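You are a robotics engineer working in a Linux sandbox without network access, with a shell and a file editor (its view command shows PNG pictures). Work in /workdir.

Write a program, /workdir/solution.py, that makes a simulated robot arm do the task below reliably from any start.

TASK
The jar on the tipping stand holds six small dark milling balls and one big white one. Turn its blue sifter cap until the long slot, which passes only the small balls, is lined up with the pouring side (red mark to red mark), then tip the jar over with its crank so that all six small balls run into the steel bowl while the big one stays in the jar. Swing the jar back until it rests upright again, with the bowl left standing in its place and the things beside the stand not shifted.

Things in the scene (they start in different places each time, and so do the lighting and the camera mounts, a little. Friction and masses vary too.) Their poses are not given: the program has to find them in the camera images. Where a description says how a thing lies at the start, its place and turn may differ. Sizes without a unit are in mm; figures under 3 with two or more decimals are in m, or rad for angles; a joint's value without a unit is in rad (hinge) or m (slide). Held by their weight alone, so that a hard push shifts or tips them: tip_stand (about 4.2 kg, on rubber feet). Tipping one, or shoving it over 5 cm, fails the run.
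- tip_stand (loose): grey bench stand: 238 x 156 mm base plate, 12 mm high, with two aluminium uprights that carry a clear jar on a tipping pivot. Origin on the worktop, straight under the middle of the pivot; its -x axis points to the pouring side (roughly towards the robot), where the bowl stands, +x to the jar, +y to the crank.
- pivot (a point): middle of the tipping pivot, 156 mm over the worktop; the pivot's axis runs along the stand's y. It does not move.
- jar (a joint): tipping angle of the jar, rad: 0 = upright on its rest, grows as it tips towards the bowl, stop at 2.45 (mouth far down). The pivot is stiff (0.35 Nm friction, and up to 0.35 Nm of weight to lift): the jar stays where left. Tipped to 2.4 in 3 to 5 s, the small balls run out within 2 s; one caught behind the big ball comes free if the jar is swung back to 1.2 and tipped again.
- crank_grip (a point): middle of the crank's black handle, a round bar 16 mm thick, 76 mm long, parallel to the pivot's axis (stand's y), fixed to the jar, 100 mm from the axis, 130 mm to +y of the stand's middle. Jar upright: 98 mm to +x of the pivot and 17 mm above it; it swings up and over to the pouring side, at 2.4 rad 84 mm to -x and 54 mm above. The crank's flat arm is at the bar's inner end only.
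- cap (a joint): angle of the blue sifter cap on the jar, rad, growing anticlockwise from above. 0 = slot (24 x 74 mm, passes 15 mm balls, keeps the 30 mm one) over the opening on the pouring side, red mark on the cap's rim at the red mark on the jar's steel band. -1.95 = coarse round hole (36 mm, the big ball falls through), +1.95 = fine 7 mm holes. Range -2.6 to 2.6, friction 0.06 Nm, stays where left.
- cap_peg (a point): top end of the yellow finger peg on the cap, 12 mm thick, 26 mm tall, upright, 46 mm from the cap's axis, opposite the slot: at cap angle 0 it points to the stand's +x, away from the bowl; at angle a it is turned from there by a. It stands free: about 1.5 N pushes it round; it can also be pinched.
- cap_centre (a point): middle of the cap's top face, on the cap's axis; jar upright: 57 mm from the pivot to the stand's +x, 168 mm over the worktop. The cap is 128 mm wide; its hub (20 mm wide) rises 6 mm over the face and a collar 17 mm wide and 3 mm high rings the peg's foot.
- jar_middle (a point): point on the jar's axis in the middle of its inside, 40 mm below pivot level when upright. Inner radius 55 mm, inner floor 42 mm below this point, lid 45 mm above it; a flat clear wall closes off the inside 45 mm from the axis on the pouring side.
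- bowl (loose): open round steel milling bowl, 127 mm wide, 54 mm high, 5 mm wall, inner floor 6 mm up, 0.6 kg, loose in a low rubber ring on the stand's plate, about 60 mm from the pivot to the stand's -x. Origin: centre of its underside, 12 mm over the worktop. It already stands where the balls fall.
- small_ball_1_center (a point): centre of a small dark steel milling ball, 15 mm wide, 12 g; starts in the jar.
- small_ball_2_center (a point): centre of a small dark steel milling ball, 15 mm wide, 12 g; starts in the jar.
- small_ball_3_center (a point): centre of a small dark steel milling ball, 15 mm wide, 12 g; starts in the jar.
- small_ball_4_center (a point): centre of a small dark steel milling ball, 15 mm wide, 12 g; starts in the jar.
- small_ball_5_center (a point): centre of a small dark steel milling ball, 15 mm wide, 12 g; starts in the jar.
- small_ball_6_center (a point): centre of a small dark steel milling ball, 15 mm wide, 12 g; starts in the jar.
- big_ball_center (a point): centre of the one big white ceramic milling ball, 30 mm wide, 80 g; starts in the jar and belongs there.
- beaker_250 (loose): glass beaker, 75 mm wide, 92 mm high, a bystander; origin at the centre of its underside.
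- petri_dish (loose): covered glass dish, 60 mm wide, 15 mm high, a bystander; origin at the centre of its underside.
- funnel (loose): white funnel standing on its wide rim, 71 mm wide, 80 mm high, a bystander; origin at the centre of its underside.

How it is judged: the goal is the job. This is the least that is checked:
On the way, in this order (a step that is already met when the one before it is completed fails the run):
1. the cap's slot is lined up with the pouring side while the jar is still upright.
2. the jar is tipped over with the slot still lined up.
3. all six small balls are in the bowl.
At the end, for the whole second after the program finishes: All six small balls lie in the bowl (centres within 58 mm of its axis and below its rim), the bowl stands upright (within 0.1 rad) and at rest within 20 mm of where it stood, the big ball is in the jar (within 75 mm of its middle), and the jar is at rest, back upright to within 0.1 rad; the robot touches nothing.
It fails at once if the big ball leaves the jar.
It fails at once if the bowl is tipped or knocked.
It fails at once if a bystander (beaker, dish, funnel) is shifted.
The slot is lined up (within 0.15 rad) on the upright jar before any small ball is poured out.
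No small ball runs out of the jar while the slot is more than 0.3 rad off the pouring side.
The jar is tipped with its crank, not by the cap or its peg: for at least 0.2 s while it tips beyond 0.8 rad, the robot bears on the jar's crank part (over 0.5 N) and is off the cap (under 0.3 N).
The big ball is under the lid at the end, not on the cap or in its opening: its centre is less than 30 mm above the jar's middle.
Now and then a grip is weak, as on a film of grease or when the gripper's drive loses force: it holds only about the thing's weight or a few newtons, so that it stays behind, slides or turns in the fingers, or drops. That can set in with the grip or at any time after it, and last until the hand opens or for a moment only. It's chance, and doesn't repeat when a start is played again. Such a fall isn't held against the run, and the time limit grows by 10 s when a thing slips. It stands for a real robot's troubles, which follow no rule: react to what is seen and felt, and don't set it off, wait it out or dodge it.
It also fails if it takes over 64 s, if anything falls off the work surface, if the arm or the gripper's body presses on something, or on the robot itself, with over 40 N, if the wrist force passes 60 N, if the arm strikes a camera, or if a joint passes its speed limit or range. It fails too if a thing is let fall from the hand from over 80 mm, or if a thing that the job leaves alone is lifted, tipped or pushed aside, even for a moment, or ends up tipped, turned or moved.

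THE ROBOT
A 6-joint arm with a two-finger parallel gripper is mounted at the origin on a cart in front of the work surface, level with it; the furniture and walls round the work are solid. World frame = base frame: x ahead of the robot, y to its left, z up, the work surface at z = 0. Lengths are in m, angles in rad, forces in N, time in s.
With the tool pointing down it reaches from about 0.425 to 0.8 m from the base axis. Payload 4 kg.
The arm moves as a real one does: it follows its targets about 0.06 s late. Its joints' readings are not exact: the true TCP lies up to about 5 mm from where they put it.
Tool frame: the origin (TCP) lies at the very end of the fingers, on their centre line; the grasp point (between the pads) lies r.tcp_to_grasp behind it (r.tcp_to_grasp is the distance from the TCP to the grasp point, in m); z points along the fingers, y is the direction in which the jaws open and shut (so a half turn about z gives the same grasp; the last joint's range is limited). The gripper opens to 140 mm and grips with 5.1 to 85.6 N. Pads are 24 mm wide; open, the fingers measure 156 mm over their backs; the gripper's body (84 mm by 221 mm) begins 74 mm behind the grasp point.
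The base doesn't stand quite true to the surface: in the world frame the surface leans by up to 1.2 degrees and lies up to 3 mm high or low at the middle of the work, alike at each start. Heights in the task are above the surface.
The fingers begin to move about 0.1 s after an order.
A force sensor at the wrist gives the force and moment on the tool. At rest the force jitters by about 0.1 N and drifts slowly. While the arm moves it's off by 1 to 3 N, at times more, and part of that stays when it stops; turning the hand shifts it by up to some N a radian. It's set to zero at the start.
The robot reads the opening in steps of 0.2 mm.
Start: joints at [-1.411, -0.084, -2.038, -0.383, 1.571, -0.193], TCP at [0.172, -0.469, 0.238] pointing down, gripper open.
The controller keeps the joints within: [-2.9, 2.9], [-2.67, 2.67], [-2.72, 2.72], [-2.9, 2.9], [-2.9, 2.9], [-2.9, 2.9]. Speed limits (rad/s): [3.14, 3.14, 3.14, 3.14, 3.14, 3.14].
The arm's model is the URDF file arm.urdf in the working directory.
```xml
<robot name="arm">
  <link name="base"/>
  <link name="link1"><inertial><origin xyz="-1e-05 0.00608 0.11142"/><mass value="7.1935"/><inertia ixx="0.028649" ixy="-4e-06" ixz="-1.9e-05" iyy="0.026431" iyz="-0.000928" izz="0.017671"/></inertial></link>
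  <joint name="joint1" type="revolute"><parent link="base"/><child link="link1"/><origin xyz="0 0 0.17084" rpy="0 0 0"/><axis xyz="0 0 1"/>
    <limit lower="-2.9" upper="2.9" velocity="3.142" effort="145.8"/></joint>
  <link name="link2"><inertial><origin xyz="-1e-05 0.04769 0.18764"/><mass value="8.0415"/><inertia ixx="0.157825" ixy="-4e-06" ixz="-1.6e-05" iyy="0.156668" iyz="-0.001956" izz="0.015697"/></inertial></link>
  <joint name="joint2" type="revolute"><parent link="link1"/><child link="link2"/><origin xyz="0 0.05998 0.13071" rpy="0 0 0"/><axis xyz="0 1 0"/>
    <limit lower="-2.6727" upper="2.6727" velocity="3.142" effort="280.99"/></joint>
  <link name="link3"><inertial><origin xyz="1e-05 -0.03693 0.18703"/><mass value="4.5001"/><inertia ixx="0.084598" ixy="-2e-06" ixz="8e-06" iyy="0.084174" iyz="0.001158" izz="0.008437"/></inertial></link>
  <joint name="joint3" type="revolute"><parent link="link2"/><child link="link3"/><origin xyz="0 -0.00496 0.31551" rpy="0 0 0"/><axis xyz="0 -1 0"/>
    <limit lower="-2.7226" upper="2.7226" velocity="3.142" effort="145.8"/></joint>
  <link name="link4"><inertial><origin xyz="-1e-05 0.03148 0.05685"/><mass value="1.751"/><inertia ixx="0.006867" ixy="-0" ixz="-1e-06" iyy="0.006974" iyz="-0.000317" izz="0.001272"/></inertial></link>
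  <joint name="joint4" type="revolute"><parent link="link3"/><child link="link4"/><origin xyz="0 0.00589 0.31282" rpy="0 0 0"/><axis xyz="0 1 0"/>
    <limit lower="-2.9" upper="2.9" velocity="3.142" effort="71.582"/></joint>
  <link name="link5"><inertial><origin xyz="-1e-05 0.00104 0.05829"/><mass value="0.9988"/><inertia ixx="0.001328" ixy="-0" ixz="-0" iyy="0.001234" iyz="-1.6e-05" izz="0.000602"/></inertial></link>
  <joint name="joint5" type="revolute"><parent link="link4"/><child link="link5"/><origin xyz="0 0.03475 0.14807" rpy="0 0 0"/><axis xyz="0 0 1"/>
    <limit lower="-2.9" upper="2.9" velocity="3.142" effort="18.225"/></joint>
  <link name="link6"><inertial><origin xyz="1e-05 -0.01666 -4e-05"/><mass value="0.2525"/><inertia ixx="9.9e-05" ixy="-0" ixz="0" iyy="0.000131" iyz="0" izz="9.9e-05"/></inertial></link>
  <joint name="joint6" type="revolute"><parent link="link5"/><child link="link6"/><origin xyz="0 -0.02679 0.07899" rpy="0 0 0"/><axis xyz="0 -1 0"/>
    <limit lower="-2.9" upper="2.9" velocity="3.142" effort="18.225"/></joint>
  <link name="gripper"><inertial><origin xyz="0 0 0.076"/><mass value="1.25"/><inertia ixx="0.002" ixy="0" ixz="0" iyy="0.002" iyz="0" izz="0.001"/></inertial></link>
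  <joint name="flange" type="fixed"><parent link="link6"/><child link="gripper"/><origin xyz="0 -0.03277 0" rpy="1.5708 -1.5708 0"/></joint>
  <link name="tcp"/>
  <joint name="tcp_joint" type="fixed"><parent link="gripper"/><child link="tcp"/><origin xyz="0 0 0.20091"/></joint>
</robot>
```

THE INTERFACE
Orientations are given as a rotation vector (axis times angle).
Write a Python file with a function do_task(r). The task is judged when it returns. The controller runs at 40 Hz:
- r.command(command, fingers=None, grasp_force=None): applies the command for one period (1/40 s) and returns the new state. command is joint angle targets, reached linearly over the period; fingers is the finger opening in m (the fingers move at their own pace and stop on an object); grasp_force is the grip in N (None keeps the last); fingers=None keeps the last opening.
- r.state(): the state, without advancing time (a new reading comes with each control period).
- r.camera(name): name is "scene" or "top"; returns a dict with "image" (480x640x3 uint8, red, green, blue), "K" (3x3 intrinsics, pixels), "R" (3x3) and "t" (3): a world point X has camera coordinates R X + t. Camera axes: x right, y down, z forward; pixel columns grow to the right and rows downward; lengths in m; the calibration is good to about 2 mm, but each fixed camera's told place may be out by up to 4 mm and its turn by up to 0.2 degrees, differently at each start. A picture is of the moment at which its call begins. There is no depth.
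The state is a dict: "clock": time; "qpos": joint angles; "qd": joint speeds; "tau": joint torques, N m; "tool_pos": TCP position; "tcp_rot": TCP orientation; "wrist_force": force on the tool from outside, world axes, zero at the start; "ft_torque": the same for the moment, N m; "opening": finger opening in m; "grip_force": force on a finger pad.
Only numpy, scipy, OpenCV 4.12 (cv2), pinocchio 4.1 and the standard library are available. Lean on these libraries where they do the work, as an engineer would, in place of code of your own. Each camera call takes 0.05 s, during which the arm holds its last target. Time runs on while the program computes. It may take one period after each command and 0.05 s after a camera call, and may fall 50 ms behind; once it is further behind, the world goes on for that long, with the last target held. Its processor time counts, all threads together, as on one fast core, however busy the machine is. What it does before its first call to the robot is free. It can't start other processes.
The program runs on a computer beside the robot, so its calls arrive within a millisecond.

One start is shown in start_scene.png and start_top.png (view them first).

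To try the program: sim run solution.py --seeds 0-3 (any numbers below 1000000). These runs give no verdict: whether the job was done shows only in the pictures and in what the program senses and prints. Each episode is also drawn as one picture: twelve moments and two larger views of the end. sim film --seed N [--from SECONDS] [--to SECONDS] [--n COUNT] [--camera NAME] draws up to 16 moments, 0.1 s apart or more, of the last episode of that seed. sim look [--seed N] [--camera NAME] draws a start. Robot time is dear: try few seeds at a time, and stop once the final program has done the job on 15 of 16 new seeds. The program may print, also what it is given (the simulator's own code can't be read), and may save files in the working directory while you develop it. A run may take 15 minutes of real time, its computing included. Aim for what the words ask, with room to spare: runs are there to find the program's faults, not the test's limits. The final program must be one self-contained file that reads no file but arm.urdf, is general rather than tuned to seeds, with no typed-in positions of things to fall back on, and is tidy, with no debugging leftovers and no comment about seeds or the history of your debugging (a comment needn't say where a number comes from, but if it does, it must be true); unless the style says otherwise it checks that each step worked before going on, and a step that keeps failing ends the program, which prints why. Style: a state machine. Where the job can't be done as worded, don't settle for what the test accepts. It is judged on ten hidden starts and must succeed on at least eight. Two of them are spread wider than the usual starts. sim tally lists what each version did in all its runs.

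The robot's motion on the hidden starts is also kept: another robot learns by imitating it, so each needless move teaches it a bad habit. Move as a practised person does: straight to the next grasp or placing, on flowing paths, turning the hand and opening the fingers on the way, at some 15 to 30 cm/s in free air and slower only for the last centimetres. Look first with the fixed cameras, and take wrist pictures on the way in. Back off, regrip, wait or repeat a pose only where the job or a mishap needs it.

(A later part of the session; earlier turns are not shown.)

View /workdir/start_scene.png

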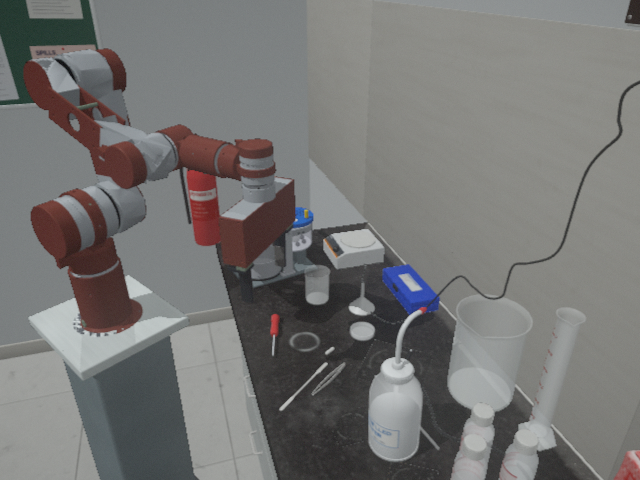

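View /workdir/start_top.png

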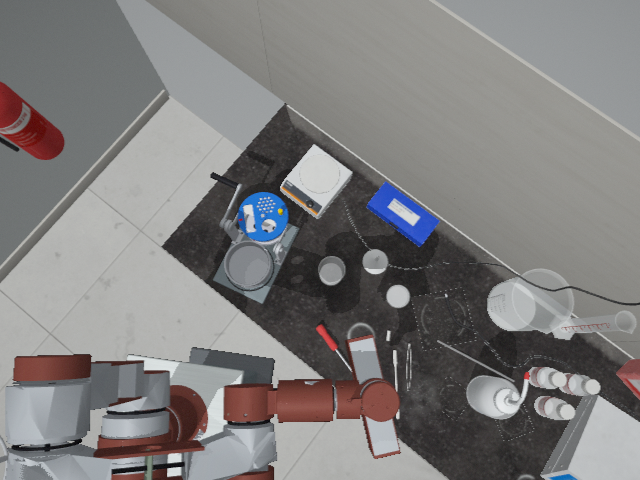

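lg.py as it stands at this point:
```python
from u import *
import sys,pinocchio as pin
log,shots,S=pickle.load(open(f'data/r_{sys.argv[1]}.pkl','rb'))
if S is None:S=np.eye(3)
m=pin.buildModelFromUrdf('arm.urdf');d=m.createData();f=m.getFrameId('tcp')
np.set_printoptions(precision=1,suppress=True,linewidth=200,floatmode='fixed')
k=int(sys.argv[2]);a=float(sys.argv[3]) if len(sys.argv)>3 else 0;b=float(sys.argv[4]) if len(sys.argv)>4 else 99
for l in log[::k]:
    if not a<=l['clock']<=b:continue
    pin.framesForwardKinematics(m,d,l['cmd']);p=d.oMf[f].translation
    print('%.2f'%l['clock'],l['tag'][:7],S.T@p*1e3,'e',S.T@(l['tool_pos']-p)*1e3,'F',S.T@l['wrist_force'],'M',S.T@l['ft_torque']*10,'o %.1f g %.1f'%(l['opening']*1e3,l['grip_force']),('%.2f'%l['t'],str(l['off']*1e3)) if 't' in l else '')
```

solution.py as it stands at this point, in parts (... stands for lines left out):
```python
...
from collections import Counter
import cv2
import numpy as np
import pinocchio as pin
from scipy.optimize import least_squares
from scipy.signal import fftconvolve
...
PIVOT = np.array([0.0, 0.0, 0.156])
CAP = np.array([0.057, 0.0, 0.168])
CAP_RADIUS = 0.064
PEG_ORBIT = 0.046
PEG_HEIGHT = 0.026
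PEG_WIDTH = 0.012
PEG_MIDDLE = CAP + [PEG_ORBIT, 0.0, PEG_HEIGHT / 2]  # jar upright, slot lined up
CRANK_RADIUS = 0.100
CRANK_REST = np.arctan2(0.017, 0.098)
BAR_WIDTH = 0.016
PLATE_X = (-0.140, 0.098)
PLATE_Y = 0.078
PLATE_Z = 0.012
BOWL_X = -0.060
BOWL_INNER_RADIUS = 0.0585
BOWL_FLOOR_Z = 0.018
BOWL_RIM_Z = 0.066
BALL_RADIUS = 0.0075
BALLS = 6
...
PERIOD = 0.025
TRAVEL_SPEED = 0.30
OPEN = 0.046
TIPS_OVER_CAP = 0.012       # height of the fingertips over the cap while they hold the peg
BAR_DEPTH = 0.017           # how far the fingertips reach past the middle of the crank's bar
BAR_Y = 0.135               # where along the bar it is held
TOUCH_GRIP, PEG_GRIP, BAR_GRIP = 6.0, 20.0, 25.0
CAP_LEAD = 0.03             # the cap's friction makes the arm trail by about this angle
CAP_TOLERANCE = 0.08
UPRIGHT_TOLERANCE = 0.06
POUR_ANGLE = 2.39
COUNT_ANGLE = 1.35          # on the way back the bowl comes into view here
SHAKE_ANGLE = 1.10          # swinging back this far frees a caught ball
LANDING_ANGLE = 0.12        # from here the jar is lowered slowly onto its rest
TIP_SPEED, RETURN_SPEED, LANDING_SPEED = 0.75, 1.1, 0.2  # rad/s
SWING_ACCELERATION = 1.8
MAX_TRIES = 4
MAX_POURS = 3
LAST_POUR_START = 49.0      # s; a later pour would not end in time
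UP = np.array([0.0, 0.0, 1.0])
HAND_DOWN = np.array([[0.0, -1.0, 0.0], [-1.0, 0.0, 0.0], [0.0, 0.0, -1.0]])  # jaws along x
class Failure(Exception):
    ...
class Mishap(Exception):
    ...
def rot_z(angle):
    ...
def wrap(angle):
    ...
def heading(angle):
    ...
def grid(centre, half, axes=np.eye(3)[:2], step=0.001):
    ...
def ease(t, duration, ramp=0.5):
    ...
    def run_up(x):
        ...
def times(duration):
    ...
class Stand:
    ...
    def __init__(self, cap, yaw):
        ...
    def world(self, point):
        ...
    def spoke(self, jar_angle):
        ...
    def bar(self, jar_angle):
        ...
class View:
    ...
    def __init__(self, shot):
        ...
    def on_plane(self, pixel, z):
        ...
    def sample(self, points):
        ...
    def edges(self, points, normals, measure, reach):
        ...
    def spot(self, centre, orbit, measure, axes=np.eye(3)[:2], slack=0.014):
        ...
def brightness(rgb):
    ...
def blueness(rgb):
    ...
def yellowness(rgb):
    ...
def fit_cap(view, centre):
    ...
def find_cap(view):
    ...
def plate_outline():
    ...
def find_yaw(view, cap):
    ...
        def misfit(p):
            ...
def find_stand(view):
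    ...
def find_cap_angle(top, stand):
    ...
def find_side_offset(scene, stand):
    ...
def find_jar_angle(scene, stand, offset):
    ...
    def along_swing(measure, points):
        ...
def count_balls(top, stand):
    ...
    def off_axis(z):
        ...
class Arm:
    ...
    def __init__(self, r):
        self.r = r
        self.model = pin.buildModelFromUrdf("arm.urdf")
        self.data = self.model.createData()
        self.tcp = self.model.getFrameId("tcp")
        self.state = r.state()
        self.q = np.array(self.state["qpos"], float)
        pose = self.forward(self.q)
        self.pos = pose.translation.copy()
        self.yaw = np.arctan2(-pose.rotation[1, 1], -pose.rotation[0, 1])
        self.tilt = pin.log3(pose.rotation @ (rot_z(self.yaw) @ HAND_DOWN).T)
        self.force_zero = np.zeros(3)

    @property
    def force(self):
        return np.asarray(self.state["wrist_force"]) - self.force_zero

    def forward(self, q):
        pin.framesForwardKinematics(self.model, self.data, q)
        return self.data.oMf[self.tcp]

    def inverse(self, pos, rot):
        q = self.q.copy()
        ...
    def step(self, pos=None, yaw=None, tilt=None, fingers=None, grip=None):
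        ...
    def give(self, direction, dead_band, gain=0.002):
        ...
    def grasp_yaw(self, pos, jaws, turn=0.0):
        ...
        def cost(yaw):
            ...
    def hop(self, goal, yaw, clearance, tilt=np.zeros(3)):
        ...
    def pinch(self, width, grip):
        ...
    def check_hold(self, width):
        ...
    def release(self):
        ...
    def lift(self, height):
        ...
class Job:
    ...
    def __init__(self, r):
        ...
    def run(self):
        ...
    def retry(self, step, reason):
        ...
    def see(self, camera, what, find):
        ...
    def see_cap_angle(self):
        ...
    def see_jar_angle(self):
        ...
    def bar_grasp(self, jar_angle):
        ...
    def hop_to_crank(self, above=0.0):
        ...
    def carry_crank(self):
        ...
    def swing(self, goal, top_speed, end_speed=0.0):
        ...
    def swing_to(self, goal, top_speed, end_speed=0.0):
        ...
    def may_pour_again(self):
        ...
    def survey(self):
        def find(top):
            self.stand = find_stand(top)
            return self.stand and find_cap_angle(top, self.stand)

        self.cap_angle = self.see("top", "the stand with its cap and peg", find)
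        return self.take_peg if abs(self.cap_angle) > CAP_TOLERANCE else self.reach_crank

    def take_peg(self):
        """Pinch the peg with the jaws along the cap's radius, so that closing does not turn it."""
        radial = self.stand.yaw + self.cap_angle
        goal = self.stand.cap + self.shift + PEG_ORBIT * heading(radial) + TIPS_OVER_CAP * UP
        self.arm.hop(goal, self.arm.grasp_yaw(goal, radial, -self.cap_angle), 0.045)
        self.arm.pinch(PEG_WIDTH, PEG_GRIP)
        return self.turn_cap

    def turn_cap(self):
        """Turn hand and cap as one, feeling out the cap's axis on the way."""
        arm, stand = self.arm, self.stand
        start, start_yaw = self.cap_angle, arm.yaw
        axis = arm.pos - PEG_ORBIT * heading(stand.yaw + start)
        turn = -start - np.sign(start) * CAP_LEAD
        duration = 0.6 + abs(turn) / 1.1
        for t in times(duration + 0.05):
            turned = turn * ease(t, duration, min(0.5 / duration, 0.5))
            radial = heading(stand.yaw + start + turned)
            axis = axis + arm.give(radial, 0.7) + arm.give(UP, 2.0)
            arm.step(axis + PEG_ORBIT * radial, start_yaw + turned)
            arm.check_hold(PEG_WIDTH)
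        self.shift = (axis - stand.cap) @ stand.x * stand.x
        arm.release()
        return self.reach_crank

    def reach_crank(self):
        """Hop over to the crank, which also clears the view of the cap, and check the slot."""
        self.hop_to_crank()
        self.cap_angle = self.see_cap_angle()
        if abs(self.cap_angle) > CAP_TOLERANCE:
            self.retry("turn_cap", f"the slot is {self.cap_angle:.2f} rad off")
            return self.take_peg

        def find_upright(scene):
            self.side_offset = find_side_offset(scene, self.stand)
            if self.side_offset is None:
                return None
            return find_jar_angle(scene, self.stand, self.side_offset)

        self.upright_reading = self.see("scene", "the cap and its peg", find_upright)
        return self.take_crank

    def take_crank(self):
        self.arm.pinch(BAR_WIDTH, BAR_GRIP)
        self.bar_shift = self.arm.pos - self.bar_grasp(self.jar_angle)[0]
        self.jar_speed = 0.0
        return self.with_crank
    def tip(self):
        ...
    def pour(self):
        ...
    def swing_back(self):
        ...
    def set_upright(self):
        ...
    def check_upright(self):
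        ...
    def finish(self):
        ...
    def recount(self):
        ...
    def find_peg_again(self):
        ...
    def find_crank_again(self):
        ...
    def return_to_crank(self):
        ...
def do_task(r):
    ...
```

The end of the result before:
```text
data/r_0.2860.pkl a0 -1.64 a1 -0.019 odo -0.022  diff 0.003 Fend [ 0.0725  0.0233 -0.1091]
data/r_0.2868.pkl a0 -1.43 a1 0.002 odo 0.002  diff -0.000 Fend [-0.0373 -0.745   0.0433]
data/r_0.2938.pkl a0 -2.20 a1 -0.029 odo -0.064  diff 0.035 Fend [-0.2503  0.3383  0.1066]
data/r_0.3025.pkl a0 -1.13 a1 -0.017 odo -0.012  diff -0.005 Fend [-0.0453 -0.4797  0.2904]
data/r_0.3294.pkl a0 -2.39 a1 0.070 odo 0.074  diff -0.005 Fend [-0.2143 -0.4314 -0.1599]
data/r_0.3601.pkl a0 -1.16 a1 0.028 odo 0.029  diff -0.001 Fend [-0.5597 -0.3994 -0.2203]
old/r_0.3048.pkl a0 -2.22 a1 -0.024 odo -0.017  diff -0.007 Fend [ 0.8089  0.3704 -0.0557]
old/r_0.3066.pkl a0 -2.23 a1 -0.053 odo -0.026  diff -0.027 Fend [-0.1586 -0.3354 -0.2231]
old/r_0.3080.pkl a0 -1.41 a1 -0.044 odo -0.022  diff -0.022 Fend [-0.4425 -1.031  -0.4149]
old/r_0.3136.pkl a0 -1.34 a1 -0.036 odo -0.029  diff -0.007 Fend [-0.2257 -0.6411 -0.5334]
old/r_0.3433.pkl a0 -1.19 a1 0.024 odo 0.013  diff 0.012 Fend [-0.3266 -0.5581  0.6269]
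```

```bash
cd /workdir; python3 - <<'E'
s=open('solution.py').read()
def rep(a,b):
    global s
    assert s.count(a)==1,a
    s=s.replace(a,b)
def between(a,b,new):
    global s
    i=s.index(a);j=s.index(b,i);s=s[:i]+new+s[j:]
between("CAP_LEAD =","CAP_TOLERANCE","")
between("    def turn_cap","        self.shift = (axis",'''    def turn_cap(self):
        """Turn hand and cap as one, feeling out the cap's axis on the way.

        The hand's measured travel along the peg's circle tells how far the cap has really
        turned; what that differs from the hand's own turn is made up for.
        """
        arm, stand = self.arm, self.stand
        start, start_yaw = self.cap_angle, arm.yaw
        axis = arm.pos - PEG_ORBIT * heading(stand.yaw + start)
        duration = 0.6 + abs(start) / 1.1
        gained = 0.0
        for t in times(duration + 0.1):
            turned = -(start + gained) * ease(t, duration, min(0.5 / duration, 0.5))
            radial = heading(stand.yaw + start + turned)
            axis = axis + arm.give(radial, 0.7) + arm.give(UP, 2.0)
            last_pos, last_yaw = arm.measured()
            arm.step(axis + PEG_ORBIT * radial, start_yaw + turned)
            arm.check_hold(PEG_WIDTH)
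            pos, yaw = arm.measured()
            hand_turn = wrap(yaw - last_yaw)
            tangent = heading(stand.yaw + self.cap_angle + hand_turn / 2 + np.pi / 2)
            cap_turn = (pos - last_pos) @ tangent / PEG_ORBIT
            self.cap_angle += cap_turn
            gained += cap_turn - hand_turn
''')
rep("    def forward(self",'''    def measured(self):
        """The TCP position and hand yaw that the joints report."""
        return np.array(self.state["tool_pos"]), hand_yaw(pin.exp3(np.array(self.state["tcp_rot"])))

    def forward(self''')
rep("np.arctan2(-pose.rotation[1, 1], -pose.rotation[0, 1])","hand_yaw(pose.rotation)")
rep("def grid(",'''def hand_yaw(rot):
    """The yaw for which rot_z(yaw) @ HAND_DOWN has its jaws along those of `rot`."""
    return np.arctan2(-rot[1, 1], -rot[0, 1])


def grid(''')
rep('''        self.upright_reading = self.see("scene", "the cap and its peg", find_upright)
''','''        self.upright_reading = self.see("scene", "the cap and its peg", find_upright)
        print(f"the slot is lined up ({self.cap_angle:+.3f} rad)")
''')
open('solution.py','w').write(s)
E
cat solution.py wrap.py > dev.py;  sim run dev.py --seeds 100,103,2 | grep -v drawn; for k in 0.3294; do python3 lg.py $k 4 2.4 6.8 | cut -c1-130; done
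```

```text
seed 100: ran (18.82 s)
  peaks (forces smoothed over 0.04 s; joint_speed as a share of its limit): {'wrist_N': 12.35, 'joint_speed': 0.35}
  printed:
    cap [ 0.5343 -0.2119  0.168 ] yaw -0.73 a0 -2.20
    the slot is lined up (+0.030 rad)
    a1 0.030 shift [-0.0063  0.      0.    ] side [ 0.0012 -0.      0.0109]
    jar seen 2.417 plan 2.390
    jar seen 0.002 plan -0.100
    done: six balls are in the bowl and the jar is upright
    log 0.2938 {'take_peg': 4.2, 'turn_cap': 6.3, 'reach_crank': 2.7, 'take_crank': 1.7, 'tip': 13.4, 'pour': 6.6, 'swing_back': 12.2, 'set_upright': 14.8}
seed 103: ran (19.22 s)
  peaks (forces smoothed over 0.04 s; joint_speed as a share of its limit): {'wrist_N': 12.18, 'joint_speed': 0.36}
  printed:
    cap [ 0.5482 -0.1866  0.168 ] yaw -0.73 a0 -2.39
    the slot is lined up (+0.010 rad)
    a1 0.010 shift [ 0.0009 -0.      0.    ] side [ 0.0067 -0.      0.0009]
    jar seen 2.456 plan 2.390
    jar seen 0.001 plan -0.100
    done: six balls are in the bowl and the jar is upright
    log 0.3294 {'take_peg': 12.5, 'turn_cap': 6.6, 'reach_crank': 2.9, 'take_crank': 3.0, 'tip': 12.5, 'pour': 6.2, 'swing_back': 12.2, 'set_upright': 14.0}
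seed 2: ran (18.95 s)
  peaks (forces smoothed over 0.04 s; joint_speed as a share of its limit): {'wrist_N': 12.44, 'joint_speed': 0.34}
  printed:
    cap [ 0.4631 -0.3145  0.168 ] yaw -0.81 a0 -2.23
    the slot is lined up (-0.033 rad)
    a1 -0.033 shift [-0.0058  0.      0.    ] side [-0.0061  0.      0.0022]
    jar seen 2.351 plan 2.390
    jar seen 0.001 plan -0.090
    done: six balls are in the bowl and the jar is upright
    log 0.3066 {'take_peg': 13.2, 'turn_cap': 5.2, 'reach_crank': 2.5, 'take_crank': 3.9, 'tip': 12.6, 'pour': 6.6, 'swing_back': 10.9, 'set_upright': 13.6}
3 run
2.48 take_pe [499.2 195.5 180.2] e [-0.8  0.2 -0.2] F [ 0.2 -0.1 -0.9] M [-0.1  0.0  0.1] o 46.0 g 0.0 ('0.00', '[0.0 0.0 0.0]')
2.58 take_pe [499.2 195.5 180.0] e [-0.1  0.2  0.0] F [-0.1 -0.0 -0.4] M [-0.0  0.1  0.2] o 46.0 g 0.0 ('0.00', '[0.0 0.0 0.0]')
2.67 take_pe [499.2 195.5 180.0] e [-0.1  0.2  0.1] F [-0.1 -0.3 -0.3] M [-0.0  0.3  0.0] o 44.4 g 0.0 ('0.00', '[0.0 0.0 0.0]')
2.77 take_pe [499.2 195.5 180.0] e [0.0 0.1 0.2] F [ 0.1 -0.3 -0.0] M [-0.1  0.1  0.1] o 29.2 g 0.0 ('0.00', '[0.0 0.0 0.0]')
2.88 take_pe [499.2 195.5 180.0] e [-0.1 -0.2 -0.0] F [-3.3 -2.4  1.3] M [-4.8  9.0 -0.5] o 20.0 g 2.3 ('0.00', '[0.0 0.0 0.0]')
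2.98 take_pe [498.1 194.4 180.0] e [ 0.3 -2.4 -1.5] F [-8.8 -7.7  3.2] M [-17.5  20.6  -1.1] o 14.1 g 6.0 ('0.00', '[0.0 0.0 0.0]'
3.08 take_pe [496.8 193.2 180.0] e [ 0.2 -1.8 -1.6] F [-0.7 -3.3 -2.4] M [-6.8  2.2 -0.3] o 11.6 g 6.0 ('0.00', '[0.0 0.0 0.0]')
3.17 turn_ca [496.8 193.2 179.9] e [-0.6 -1.0 -1.4] F [ 1.0 -1.0 -4.5] M [-2.0 -2.4 -0.2] o 11.3 g 20.0 ('0.00', '[0.0 0.0 0.0]')
3.27 turn_ca [497.0 193.0 179.6] e [-0.8 -0.8 -1.0] F [-0.7 -1.7 -4.2] M [-3.9  2.2 -0.5] o 11.3 g 20.0 ('0.00', '[0.0 0.0 0.0]')
3.38 turn_ca [497.6 191.7 179.3] e [-1.3  0.3 -0.8] F [-3.0 -2.7 -4.1] M [-5.6  7.1 -0.9] o 11.3 g 20.0 ('0.00', '[0.0 0.0 0.0]')
3.48 turn_ca [499.3 189.4 179.1] e [-2.1  1.2 -0.6] F [-1.9 -1.6 -3.3] M [-3.7  5.3 -0.8] o 11.3 g 20.0 ('0.00', '[0.0 0.0 0.0]')
3.58 turn_ca [502.3 186.5 179.1] e [-2.7  1.4 -0.6] F [-3.2 -1.6 -2.5] M [-5.3  7.0 -0.7] o 11.3 g 20.0 ('0.00', '[0.0 0.0 0.0]')
3.67 turn_ca [506.0 183.4 179.1] e [-2.9  1.2 -0.6] F [-4.6 -3.2 -2.7] M [-7.3  9.0 -0.5] o 11.3 g 20.0 ('0.00', '[0.0 0.0 0.0]')
3.77 turn_ca [510.0 180.5 178.9] e [-3.0  1.0 -0.6] F [-3.2 -2.8 -3.1] M [-6.1  7.8 -0.4] o 11.3 g 20.0 ('0.00', '[0.0 0.0 0.0]')
3.88 turn_ca [514.3 178.2 178.9] e [-3.0  0.7 -0.5] F [-3.4 -3.9 -2.6] M [-6.3  7.7 -0.1] o 11.3 g 20.0 ('0.00', '[0.0 0.0 0.0]')
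3.98 turn_ca [518.8 176.3 178.9] e [-3.1  0.4 -0.6] F [-3.5 -3.5 -3.2] M [-5.9  6.9 -0.3] o 11.3 g 20.0 ('0.00', '[0.0 0.0 0.0]')
4.08 turn_ca [523.5 174.9 178.7] e [-3.1  0.1 -0.4] F [-3.7 -3.0 -3.4] M [-6.0  6.6 -0.0] o 11.3 g 20.0 ('0.00', '[0.0 0.0 0.0]')
4.17 turn_ca [528.2 174.2 178.6] e [-2.9 -0.4 -0.4] F [-2.7 -4.1 -1.8] M [-6.4  5.4 -0.1] o 11.3 g 20.0 ('0.00', '[0.0 0.0 0.0]')
4.28 turn_ca [533.0 174.0 178.6] e [-2.9 -0.7 -0.5] F [-2.3 -3.2 -2.9] M [-6.8  5.0 -0.1] o 11.3 g 20.0 ('0.00', '[0.0 0.0 0.0]')
4.38 turn_ca [537.9 174.2 178.6] e [-2.9 -1.1 -0.5] F [-1.4 -3.3 -2.6] M [-7.3  4.5 -0.1] o 11.3 g 20.0 ('0.00', '[0.0 0.0 0.0]')
4.47 turn_ca [542.6 175.0 178.6] e [-2.7 -1.6 -0.5] F [-0.8 -3.8 -3.3] M [-7.5  3.8  0.0] o 11.3 g 20.0 ('0.00', '[0.0 0.0 0.0]')
4.58 turn_ca [547.3 176.3 178.5] e [-2.5 -2.0 -0.4] F [-1.6 -2.9 -2.2] M [-6.2  4.0  0.1] o 11.3 g 20.0 ('0.00', '[0.0 0.0 0.0]')
4.67 turn_ca [551.6 178.4 178.5] e [-2.1 -2.6 -0.4] F [-0.9 -2.8 -3.6] M [-5.8  2.4 -0.1] o 11.3 g 20.0 ('0.00', '[0.0 0.0 0.0]')
4.78 turn_ca [555.8 180.7 178.4] e [-1.9 -3.1 -0.4] F [-0.8 -3.6 -2.4] M [-7.1  1.1 -0.1] o 11.3 g 20.0 ('0.00', '[0.0 0.0 0.0]')
4.88 turn_ca [559.8 183.4 178.4] e [-1.6 -3.5 -0.3] F [ 0.4 -3.6 -4.0] M [-7.2  0.3 -0.1] o 11.3 g 20.0 ('0.00', '[0.0 0.0 0.0]')
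4.97 turn_ca [563.5 186.4 178.2] e [-1.3 -3.8 -0.1] F [ 1.1 -5.0 -2.4] M [-7.7 -0.5  0.0] o 11.3 g 20.0 ('0.00', '[0.0 0.0 0.0]')
5.08 turn_ca [566.9 189.8 178.2] e [-0.9 -3.9 -0.2] F [ 1.2 -4.6 -1.8] M [-7.0 -1.5 -0.2] o 11.3 g 20.0 ('0.00', '[0.0 0.0 0.0]')
5.17 turn_ca [570.0 193.5 178.2] e [-0.7 -4.2 -0.1] F [ 1.3 -3.7 -1.9] M [-6.8 -2.3 -0.0] o 11.3 g 20.0 ('0.00', '[0.0 0.0 0.0]')
5.28 turn_ca [572.5 197.6 178.2] e [-0.3 -4.3 -0.1] F [ 2.3 -3.7 -2.7] M [-6.8 -3.6  0.0] o 11.3 g 20.0 ('0.00', '[0.0 0.0 0.0]')
5.38 turn_ca [574.7 201.8 178.2] e [ 0.0 -4.4 -0.1] F [ 1.9 -3.4 -2.2] M [-6.5 -5.2 -0.3] o 11.3 g 20.0 ('0.00', '[0.0 0.0 0.0]')
5.47 turn_ca [576.5 206.3 178.1] e [ 0.3 -4.5  0.0] F [ 4.1 -2.9 -2.9] M [-5.9 -7.4 -0.3] o 11.3 g 20.0 ('0.00', '[0.0 0.0 0.0]')
5.58 turn_ca [577.8 210.2 178.1] e [ 0.6 -3.8  0.1] F [ 3.1 -2.2 -2.2] M [-4.6 -5.2  0.1] o 11.3 g 20.0 ('0.00', '[0.0 0.0 0.0]')
5.67 turn_ca [578.4 212.7 178.1] e [ 0.9 -2.6  0.1] F [ 1.5 -2.4 -1.3] M [-4.2 -3.4  0.0] o 11.3 g 20.0 ('0.00', '[0.0 0.0 0.0]')
5.78 turn_ca [578.6 214.1 178.1] e [ 1.1 -1.9  0.1] F [ 1.7 -1.9 -1.9] M [-3.7 -4.6  0.1] o 11.3 g 20.0 ('0.00', '[0.0 0.0 0.0]')
5.88 turn_ca [579.0 214.5 178.1] e [ 0.8 -1.4  0.1] F [ 3.0 -2.1 -2.2] M [-3.9 -7.0 -0.2] o 11.3 g 20.0 ('0.00', '[0.0 0.0 0.0]')
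5.97 turn_ca [579.4 214.2 178.1] e [ 0.4 -0.6  0.1] F [ 2.2 -2.1 -1.4] M [-4.0 -5.0  0.3] o 11.3 g 20.0 ('0.00', '[0.0 0.0 0.0]')
6.08 turn_ca [579.5 214.0 178.1] e [ 0.3 -0.3  0.1] F [ 1.8 -2.4 -1.4] M [-4.3 -3.6  0.2] o 11.3 g 20.0 ('0.00', '[0.0 0.0 0.0]')
6.17 turn_ca [579.5 214.0 178.1] e [-0.0  0.6  0.1] F [ 0.0 -0.9  0.0] M [-0.7  0.2 -0.1] o 16.1 g 0.0 ('0.00', '[0.0 0.0 0.0]')
6.28 reach_c [579.5 214.0 178.5] e [-0.3  1.2 -0.4] F [-0.4 -0.4  0.1] M [-0.0  0.4 -0.0] o 35.4 g 0.0 ('0.00', '[0.0 0.0 0.0]')
6.38 reach_c [579.5 214.0 182.3] e [-0.9  0.9 -4.1] F [-0.2  0.1 -1.5] M [ 0.2  0.5 -0.0] o 44.8 g 0.0 ('0.00', '[0.0 0.0 0.0]')
6.47 reach_c [579.5 214.0 191.0] e [-1.4  0.5 -7.4] F [-0.3  0.3 -1.6] M [-0.0  0.6  0.0] o 45.8 g 0.0 ('0.00', '[0.0 0.0 0.0]')
6.58 reach_c [579.5 215.3 201.1] e [-0.1 -0.3 -5.3] F [-0.1 -0.2  0.1] M [0.0 0.5 0.0] o 46.0 g 0.0 ('0.00', '[0.0 0.0 0.0]')
6.67 reach_c [579.3 221.3 208.0] e [ 1.3 -4.2 -1.0] F [ 0.1 -1.4  0.6] M [-1.1  0.5 -0.0] o 46.0 g 0.0 ('0.00', '[0.0 0.0 0.0]')
6.78 reach_c [578.9 234.4 210.1] e [ 1.3 -8.4  1.8] F [-0.5 -2.5  1.5] M [-1.2  0.7 -0.0] o 46.0 g 0.0 ('0.00', '[0.0 0.0 0.0]')
```

```bash
cd /workdir; sim run solution.py --seeds 5000-5007
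```

```text
seed 5000: ran (19.25 s)
  peaks (forces smoothed over 0.04 s; joint_speed as a share of its limit): {'wrist_N': 12.34, 'joint_speed': 0.34}
  printed:
    the slot is lined up (-0.010 rad)
    done: six balls are in the bowl and the jar is upright
seed 5001: ran (17.95 s, 0.07 s of it while the program computed)
  peaks (forces smoothed over 0.04 s; joint_speed as a share of its limit): {'wrist_N': 13.21, 'joint_speed': 0.32}
  printed:
    the slot is lined up (-0.003 rad)
    done: six balls are in the bowl and the jar is upright
seed 5002: ran (19.31 s, 0.08 s of it while the program computed)
  peaks (forces smoothed over 0.04 s; joint_speed as a share of its limit): {'wrist_N': 11.22, 'joint_speed': 0.32}
  printed:
    the slot is lined up (-0.007 rad)
    done: six balls are in the bowl and the jar is upright
seed 5003: ran (19.17 s, 0.07 s of it while the program computed)
  peaks (forces smoothed over 0.04 s; joint_speed as a share of its limit): {'wrist_N': 12.02, 'joint_speed': 0.35}
  printed:
    the slot is lined up (+0.024 rad)
    done: six balls are in the bowl and the jar is upright
seed 5004: ran (17.95 s)
  peaks (forces smoothed over 0.04 s; joint_speed as a share of its limit): {'wrist_N': 11.42, 'joint_speed': 0.31}
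  printed:
    the slot is lined up (-0.019 rad)
    done: six balls are in the bowl and the jar is upright
seed 5005: ran (18.92 s)
  peaks (forces smoothed over 0.04 s; joint_speed as a share of its limit): {'wrist_N': 12.13, 'joint_speed': 0.35}
  printed:
    the slot is lined up (-0.001 rad)
    done: six balls are in the bowl and the jar is upright
seed 5006: ran (24.77 s)
  peaks (forces smoothed over 0.04 s; joint_speed as a share of its limit): {'wrist_N': 13.62, 'joint_speed': 0.34}
  printed:
    the slot is lined up (-0.005 rad)
    only 5 balls show in the bowl; pouring again
    done: six balls are in the bowl and the jar is upright
seed 5007: ran (18.07 s)
  peaks (forces smoothed over 0.04 s; joint_speed as a share of its limit): {'wrist_N': 13.92, 'joint_speed': 0.32}
  printed:
    the slot is lined up (-0.008 rad)
    done: six balls are in the bowl and the jar is upright
seed 5000 drawn, picture: /workdir/pics/film_38_5000.png
seed 5001 drawn, picture: /workdir/pics/film_38_5001.png
seed 5002 drawn, picture: /workdir/pics/film_38_5002.png
seed 5003 drawn, picture: /workdir/pics/film_38_5003.png
seed 5004 drawn, picture: /workdir/pics/film_38_5004.png
seed 5005 drawn, picture: /workdir/pics/film_38_5005.png
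seed 5006 drawn, picture: /workdir/pics/film_38_5006.png
seed 5007 drawn, picture: /workdir/pics/film_38_5007.png
8 run
```

```bash
cd /workdir; sim run solution.py --seeds 5008-5015; python3 - <<'E'
import cv2,glob,numpy as np
t=[]
for s in range(5000,5016):
    im=cv2.imread(glob.glob(f'pics/film_*_{s}.png')[0])[675:]
    o=[]
    for x in (im[:,:600],im[:,600:]):
        m=cv2.inRange(cv2.cvtColor(x,cv2.COLOR_BGR2HSV),(98,110,60),(112,255,255))
        n,l,st,ce=cv2.connectedComponentsWithStats(m);u,v=ce[1+st[1:,4].argmax()].astype(int)
        o.append(cv2.resize(x[v-40:v+70,u-65:u+45],(240,240),interpolation=cv2.INTER_CUBIC))
    o=np.hstack(o);cv2.putText(o,str(s),(4,18),0,.6,(0,255,255),2);t.append(o)
cv2.imwrite('z.png',np.vstack([np.hstack(t[i:i+4]) for i in range(0,16,4)]))
E
```

View /workdir/z.png

View /workdir/pics/film_38_5006.png

```text
seed 5008: ran (18.17 s)
  peaks (forces smoothed over 0.04 s; joint_speed as a share of its limit): {'wrist_N': 11.27, 'joint_speed': 0.31}
  printed:
    the slot is lined up (-0.001 rad)
    done: six balls are in the bowl and the jar is upright
seed 5009: ran (18.97 s)
  peaks (forces smoothed over 0.04 s; joint_speed as a share of its limit): {'wrist_N': 11.03, 'joint_speed': 0.34}
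  printed:
    the slot is lined up (-0.010 rad)
    done: six balls are in the bowl and the jar is upright
seed 5010: ran (18.5 s)
  peaks (forces smoothed over 0.04 s; joint_speed as a share of its limit): {'wrist_N': 11.32, 'joint_speed': 0.33}
  printed:
    the slot is lined up (-0.008 rad)
    done: six balls are in the bowl and the jar is upright
seed 5011: ran (19.07 s)
  peaks (forces smoothed over 0.04 s; joint_speed as a share of its limit): {'wrist_N': 12.57, 'joint_speed': 0.36}
  printed:
    the slot is lined up (+0.004 rad)
    done: six balls are in the bowl and the jar is upright
seed 5012: ran (17.62 s)
  peaks (forces smoothed over 0.04 s; joint_speed as a share of its limit): {'wrist_N': 11.75, 'joint_speed': 0.31}
  printed:
    the slot is lined up (-0.004 rad)
    done: six balls are in the bowl and the jar is upright
seed 5013: ran (18.42 s)
  peaks (forces smoothed over 0.04 s; joint_speed as a share of its limit): {'wrist_N': 12.3, 'joint_speed': 0.31}
  printed:
    the slot is lined up (-0.037 rad)
    done: six balls are in the bowl and the jar is upright
seed 5014: ran (31.95 s)
  peaks (forces smoothed over 0.04 s; joint_speed as a share of its limit): {'wrist_N': 12.81, 'joint_speed': 0.32}
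  printed:
    the slot is lined up (-0.034 rad)
    only 5 balls show in the bowl; pouring again
    only 5 balls show in the bowl; pouring again
    done: six balls are in the bowl and the jar is upright
seed 5015: ran (18.17 s)
  peaks (forces smoothed over 0.04 s; joint_speed as a share of its limit): {'wrist_N': 13.4, 'joint_speed': 0.31}
  printed:
    the slot is lined up (-0.014 rad)
    done: six balls are in the bowl and the jar is upright
seed 5008 drawn, picture: /workdir/pics/film_46_5008.png
seed 5009 drawn, picture: /workdir/pics/film_46_5009.png
seed 5010 drawn, picture: /workdir/pics/film_46_5010.png
seed 5011 drawn, picture: /workdir/pics/film_46_5011.png
seed 5012 drawn, picture: /workdir/pics/film_46_5012.png
seed 5013 drawn, picture: /workdir/pics/film_46_5013.png
seed 5014 drawn, picture: /workdir/pics/film_46_5014.png
seed 5015 drawn, picture: /workdir/pics/film_46_5015.png
8 run
```

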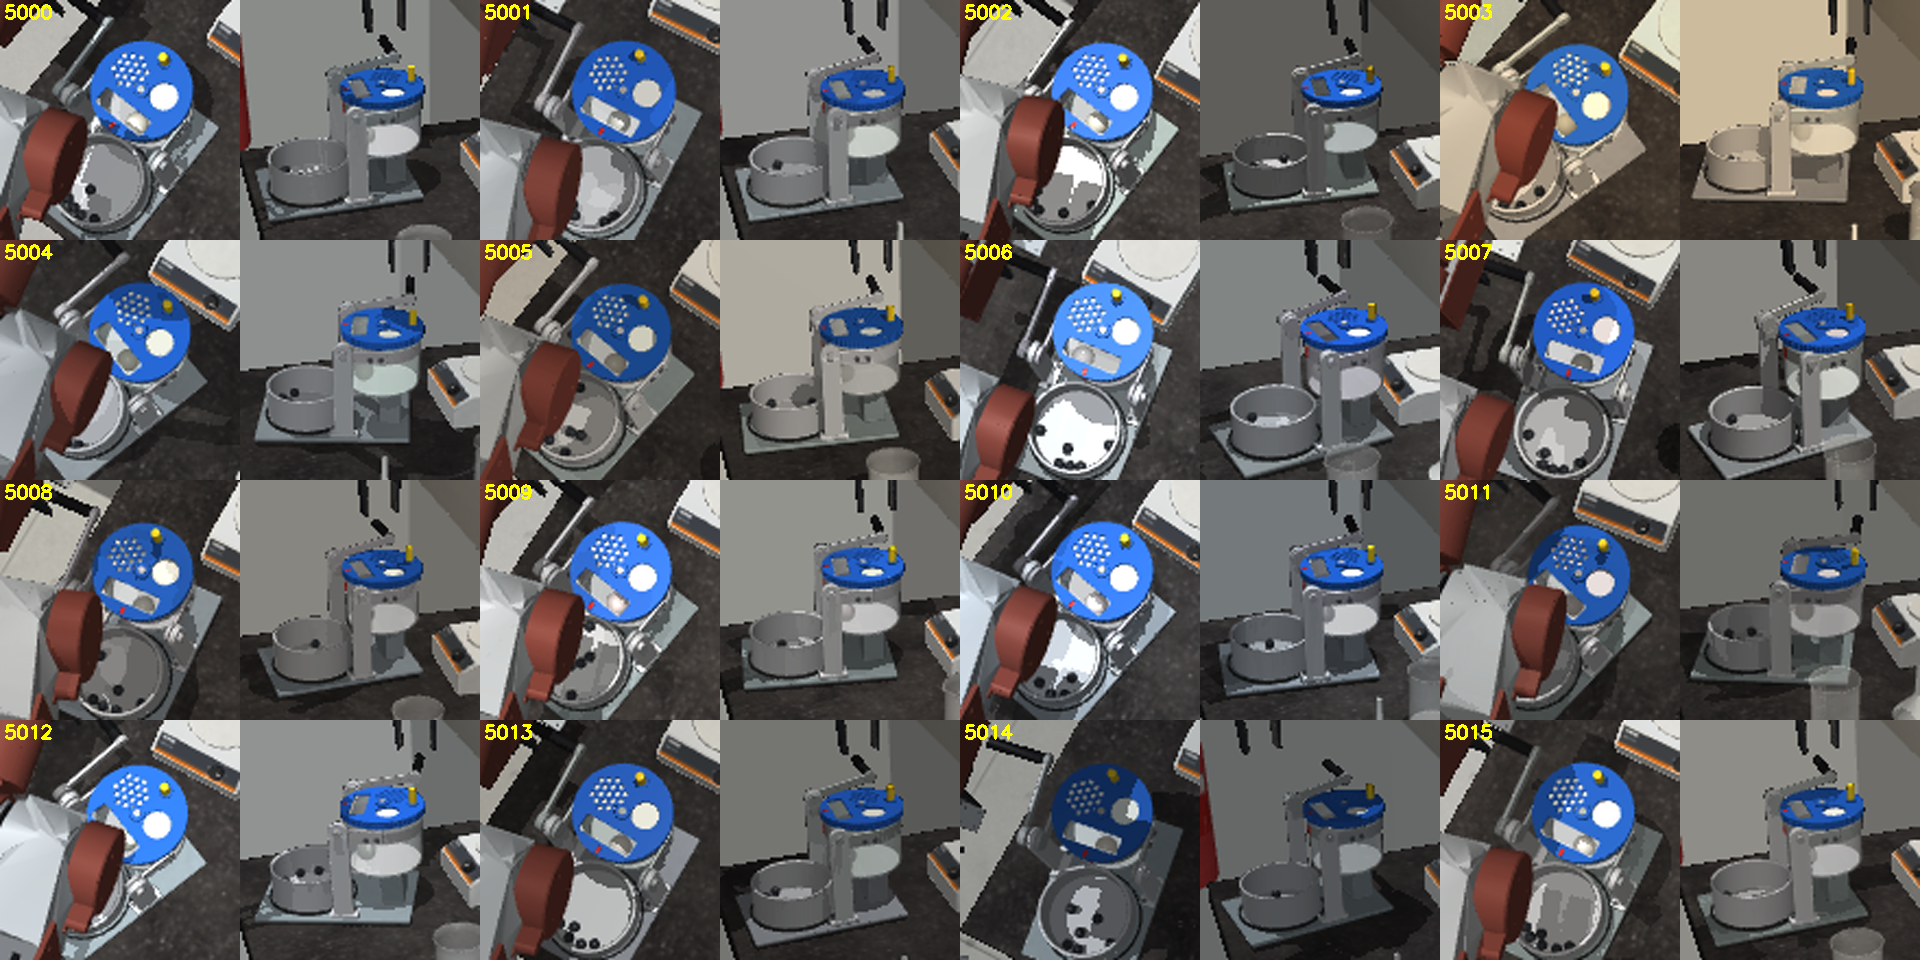

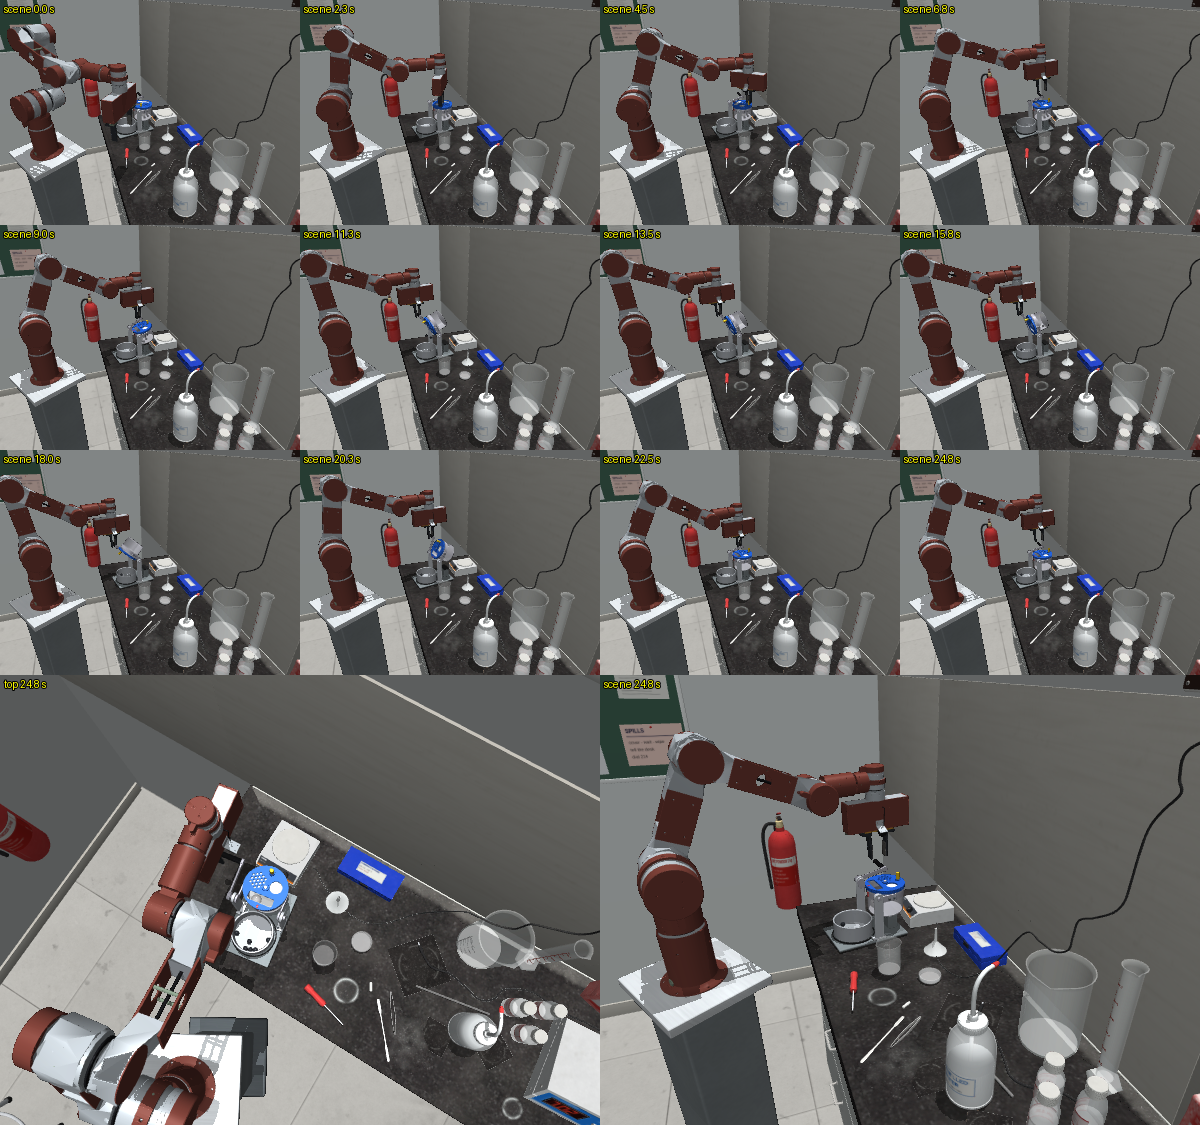

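```bash
cd /workdir; a=$(sim film --seed 5006 --from 13.9 --to 20.0 --n 2 --camera top | awk '{print $NF}'); b=$(sim film --seed 5014 --from 14.0 --to 20.0 --n 2 --camera top| awk '{print $NF}'); python3 - $a $b <<'E'
import cv2,sys,numpy as np
t=[]
for f in sys.argv[1:]:
    im=cv2.imread(f);print(im.shape);w=im.shape[1]//2
    for x in (im[:,:w],im[:,w:]):
        m=cv2.inRange(cv2.cvtColor(x,cv2.COLOR_BGR2HSV),(98,110,40),(112,255,255))
        n,l,st,ce=cv2.connectedComponentsWithStats(m);u,v=ce[1+st[1:,4].argmax()].astype(int)
        t.append(cv2.resize(x[v-40:v+60,u-55:u+45],(480,480),interpolation=cv2.INTER_CUBIC))
cv2.imwrite('z.png',np.hstack(t))
E
sim tally solution.py
```

View /workdir/z.png

```text
(450, 1200, 3)
(450, 1200, 3)
version 1, cap.py: 4 runs, on seeds 0-3; peak wrist force 0 N, highest fall 0 mm, largest shift of a thing to be left alone 0 mm
version 2, dev.py: 1 runs, on seeds 1; peak wrist force 25 N, highest fall 147 mm, largest shift of a thing to be left alone 1 mm
version 3, dev.py: 3 runs, on seeds 0,2-3; peak wrist force 19 N, highest fall 166 mm, largest shift of a thing to be left alone 0 mm
version 4, probe.py: 3 runs, on seeds 1-2,4; peak wrist force 5 N, highest fall 0 mm, largest shift of a thing to be left alone 0 mm
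version 5, dev.py: 4 runs, on seeds 7,10,13,15; peak wrist force 18 N, highest fall 156 mm, largest shift of a thing to be left alone 0 mm
version 6, dev.py: 3 runs, on seeds 7,10,15; peak wrist force 12 N, highest fall 160 mm, largest shift of a thing to be left alone 0 mm
version 7, dev.py: 1 runs, on seeds 7; peak wrist force 12 N, highest fall 146 mm, largest shift of a thing to be left alone 0 mm
version 8, inj1.py: 1 runs, on seeds 10; peak wrist force 13 N, highest fall 136 mm, largest shift of a thing to be left alone 0 mm
version 9, inj2.py: 1 runs, on seeds 7; peak wrist force 13 N, highest fall 155 mm, largest shift of a thing to be left alone 0 mm
version 10, dev.py: 6 runs, on seeds 100-105; peak wrist force 14 N, highest fall 169 mm, largest shift of a thing to be left alone 0 mm
version 11, dev.py: 3 runs, on seeds 2,100,103; peak wrist force 12 N, highest fall 146 mm, largest shift of a thing to be left alone 0 mm
version 12, solution.py as it stands: 16 runs, on seeds 5000-5015; peak wrist force 14 N, highest fall 168 mm, largest shift of a thing to be left alone 0 mm
```

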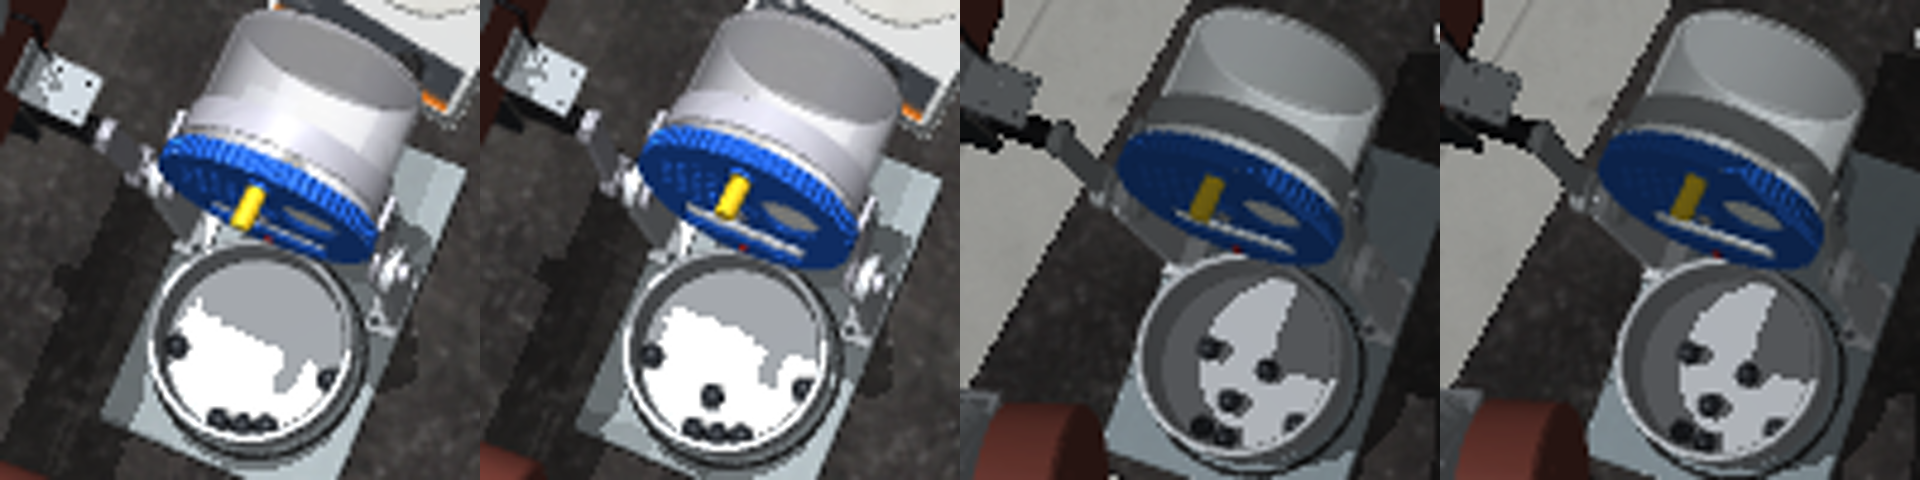

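```bash
cd /workdir; grep -n -i -E "seed|debug|DBG|pickle|open\(" solution.py; sed -n 1,62p solution.py; wc -l solution.py; rm -rf dev.py inj1.py inj2.py probe.py cap.py vis.py mot.py wrap.py m.py b.py u.py sh.py lg.py ik.py z.png z2.png looks.txt old data __pycache__; ls
```

```text
"""Sift the small milling balls out of the jar on the tipping stand.

The top camera finds the stand and its cap. The hand pinches the peg from above and turns
with the cap, hops over to the crank, tips the jar, and counts the balls as it swings back.
Wherever the hand holds something, it yields across the thing's path to the wrist force,
which takes up the errors of the cameras and of the arm.
"""
from collections import Counter

import cv2
import numpy as np
import pinocchio as pin
from scipy.optimize import least_squares
from scipy.signal import fftconvolve

# The stand, in its own frame (m, rad).
PIVOT = np.array([0.0, 0.0, 0.156])
CAP = np.array([0.057, 0.0, 0.168])
CAP_RADIUS = 0.064
PEG_ORBIT = 0.046
PEG_HEIGHT = 0.026
PEG_WIDTH = 0.012
PEG_MIDDLE = CAP + [PEG_ORBIT, 0.0, PEG_HEIGHT / 2]  # jar upright, slot lined up
CRANK_RADIUS = 0.100
CRANK_REST = np.arctan2(0.017, 0.098)
BAR_WIDTH = 0.016
PLATE_X = (-0.140, 0.098)
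PLATE_Y = 0.078
PLATE_Z = 0.012
BOWL_X = -0.060
BOWL_INNER_RADIUS = 0.0585
BOWL_FLOOR_Z = 0.018
BOWL_RIM_Z = 0.066
BALL_RADIUS = 0.0075
BALLS = 6

# How the job is done.
PERIOD = 0.025
TRAVEL_SPEED = 0.30
OPEN = 0.046
TIPS_OVER_CAP = 0.012       # height of the fingertips over the cap while they hold the peg
BAR_DEPTH = 0.017           # how far the fingertips reach past the middle of the crank's bar
BAR_Y = 0.135               # where along the bar it is held
TOUCH_GRIP, PEG_GRIP, BAR_GRIP = 6.0, 20.0, 25.0
CAP_TOLERANCE = 0.08
UPRIGHT_TOLERANCE = 0.06
POUR_ANGLE = 2.39
COUNT_ANGLE = 1.35          # on the way back the bowl comes into view here
SHAKE_ANGLE = 1.10          # swinging back this far frees a caught ball
LANDING_ANGLE = 0.12        # from here the jar is lowered slowly onto its rest
TIP_SPEED, RETURN_SPEED, LANDING_SPEED = 0.75, 1.1, 0.2  # rad/s
SWING_ACCELERATION = 1.8
MAX_TRIES = 4
MAX_POURS = 3
LAST_POUR_START = 49.0      # s; a later pour would not end in time

UP = np.array([0.0, 0.0, 1.0])
HAND_DOWN = np.array([[0.0, -1.0, 0.0], [-1.0, 0.0, 0.0], [0.0, 0.0, -1.0]])  # jaws along x


class Failure(Exception):
    """The job cannot go on; the message says why."""
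723 solution.py
arm.urdf
pics
solution.py
start_scene.png
start_top.png
```

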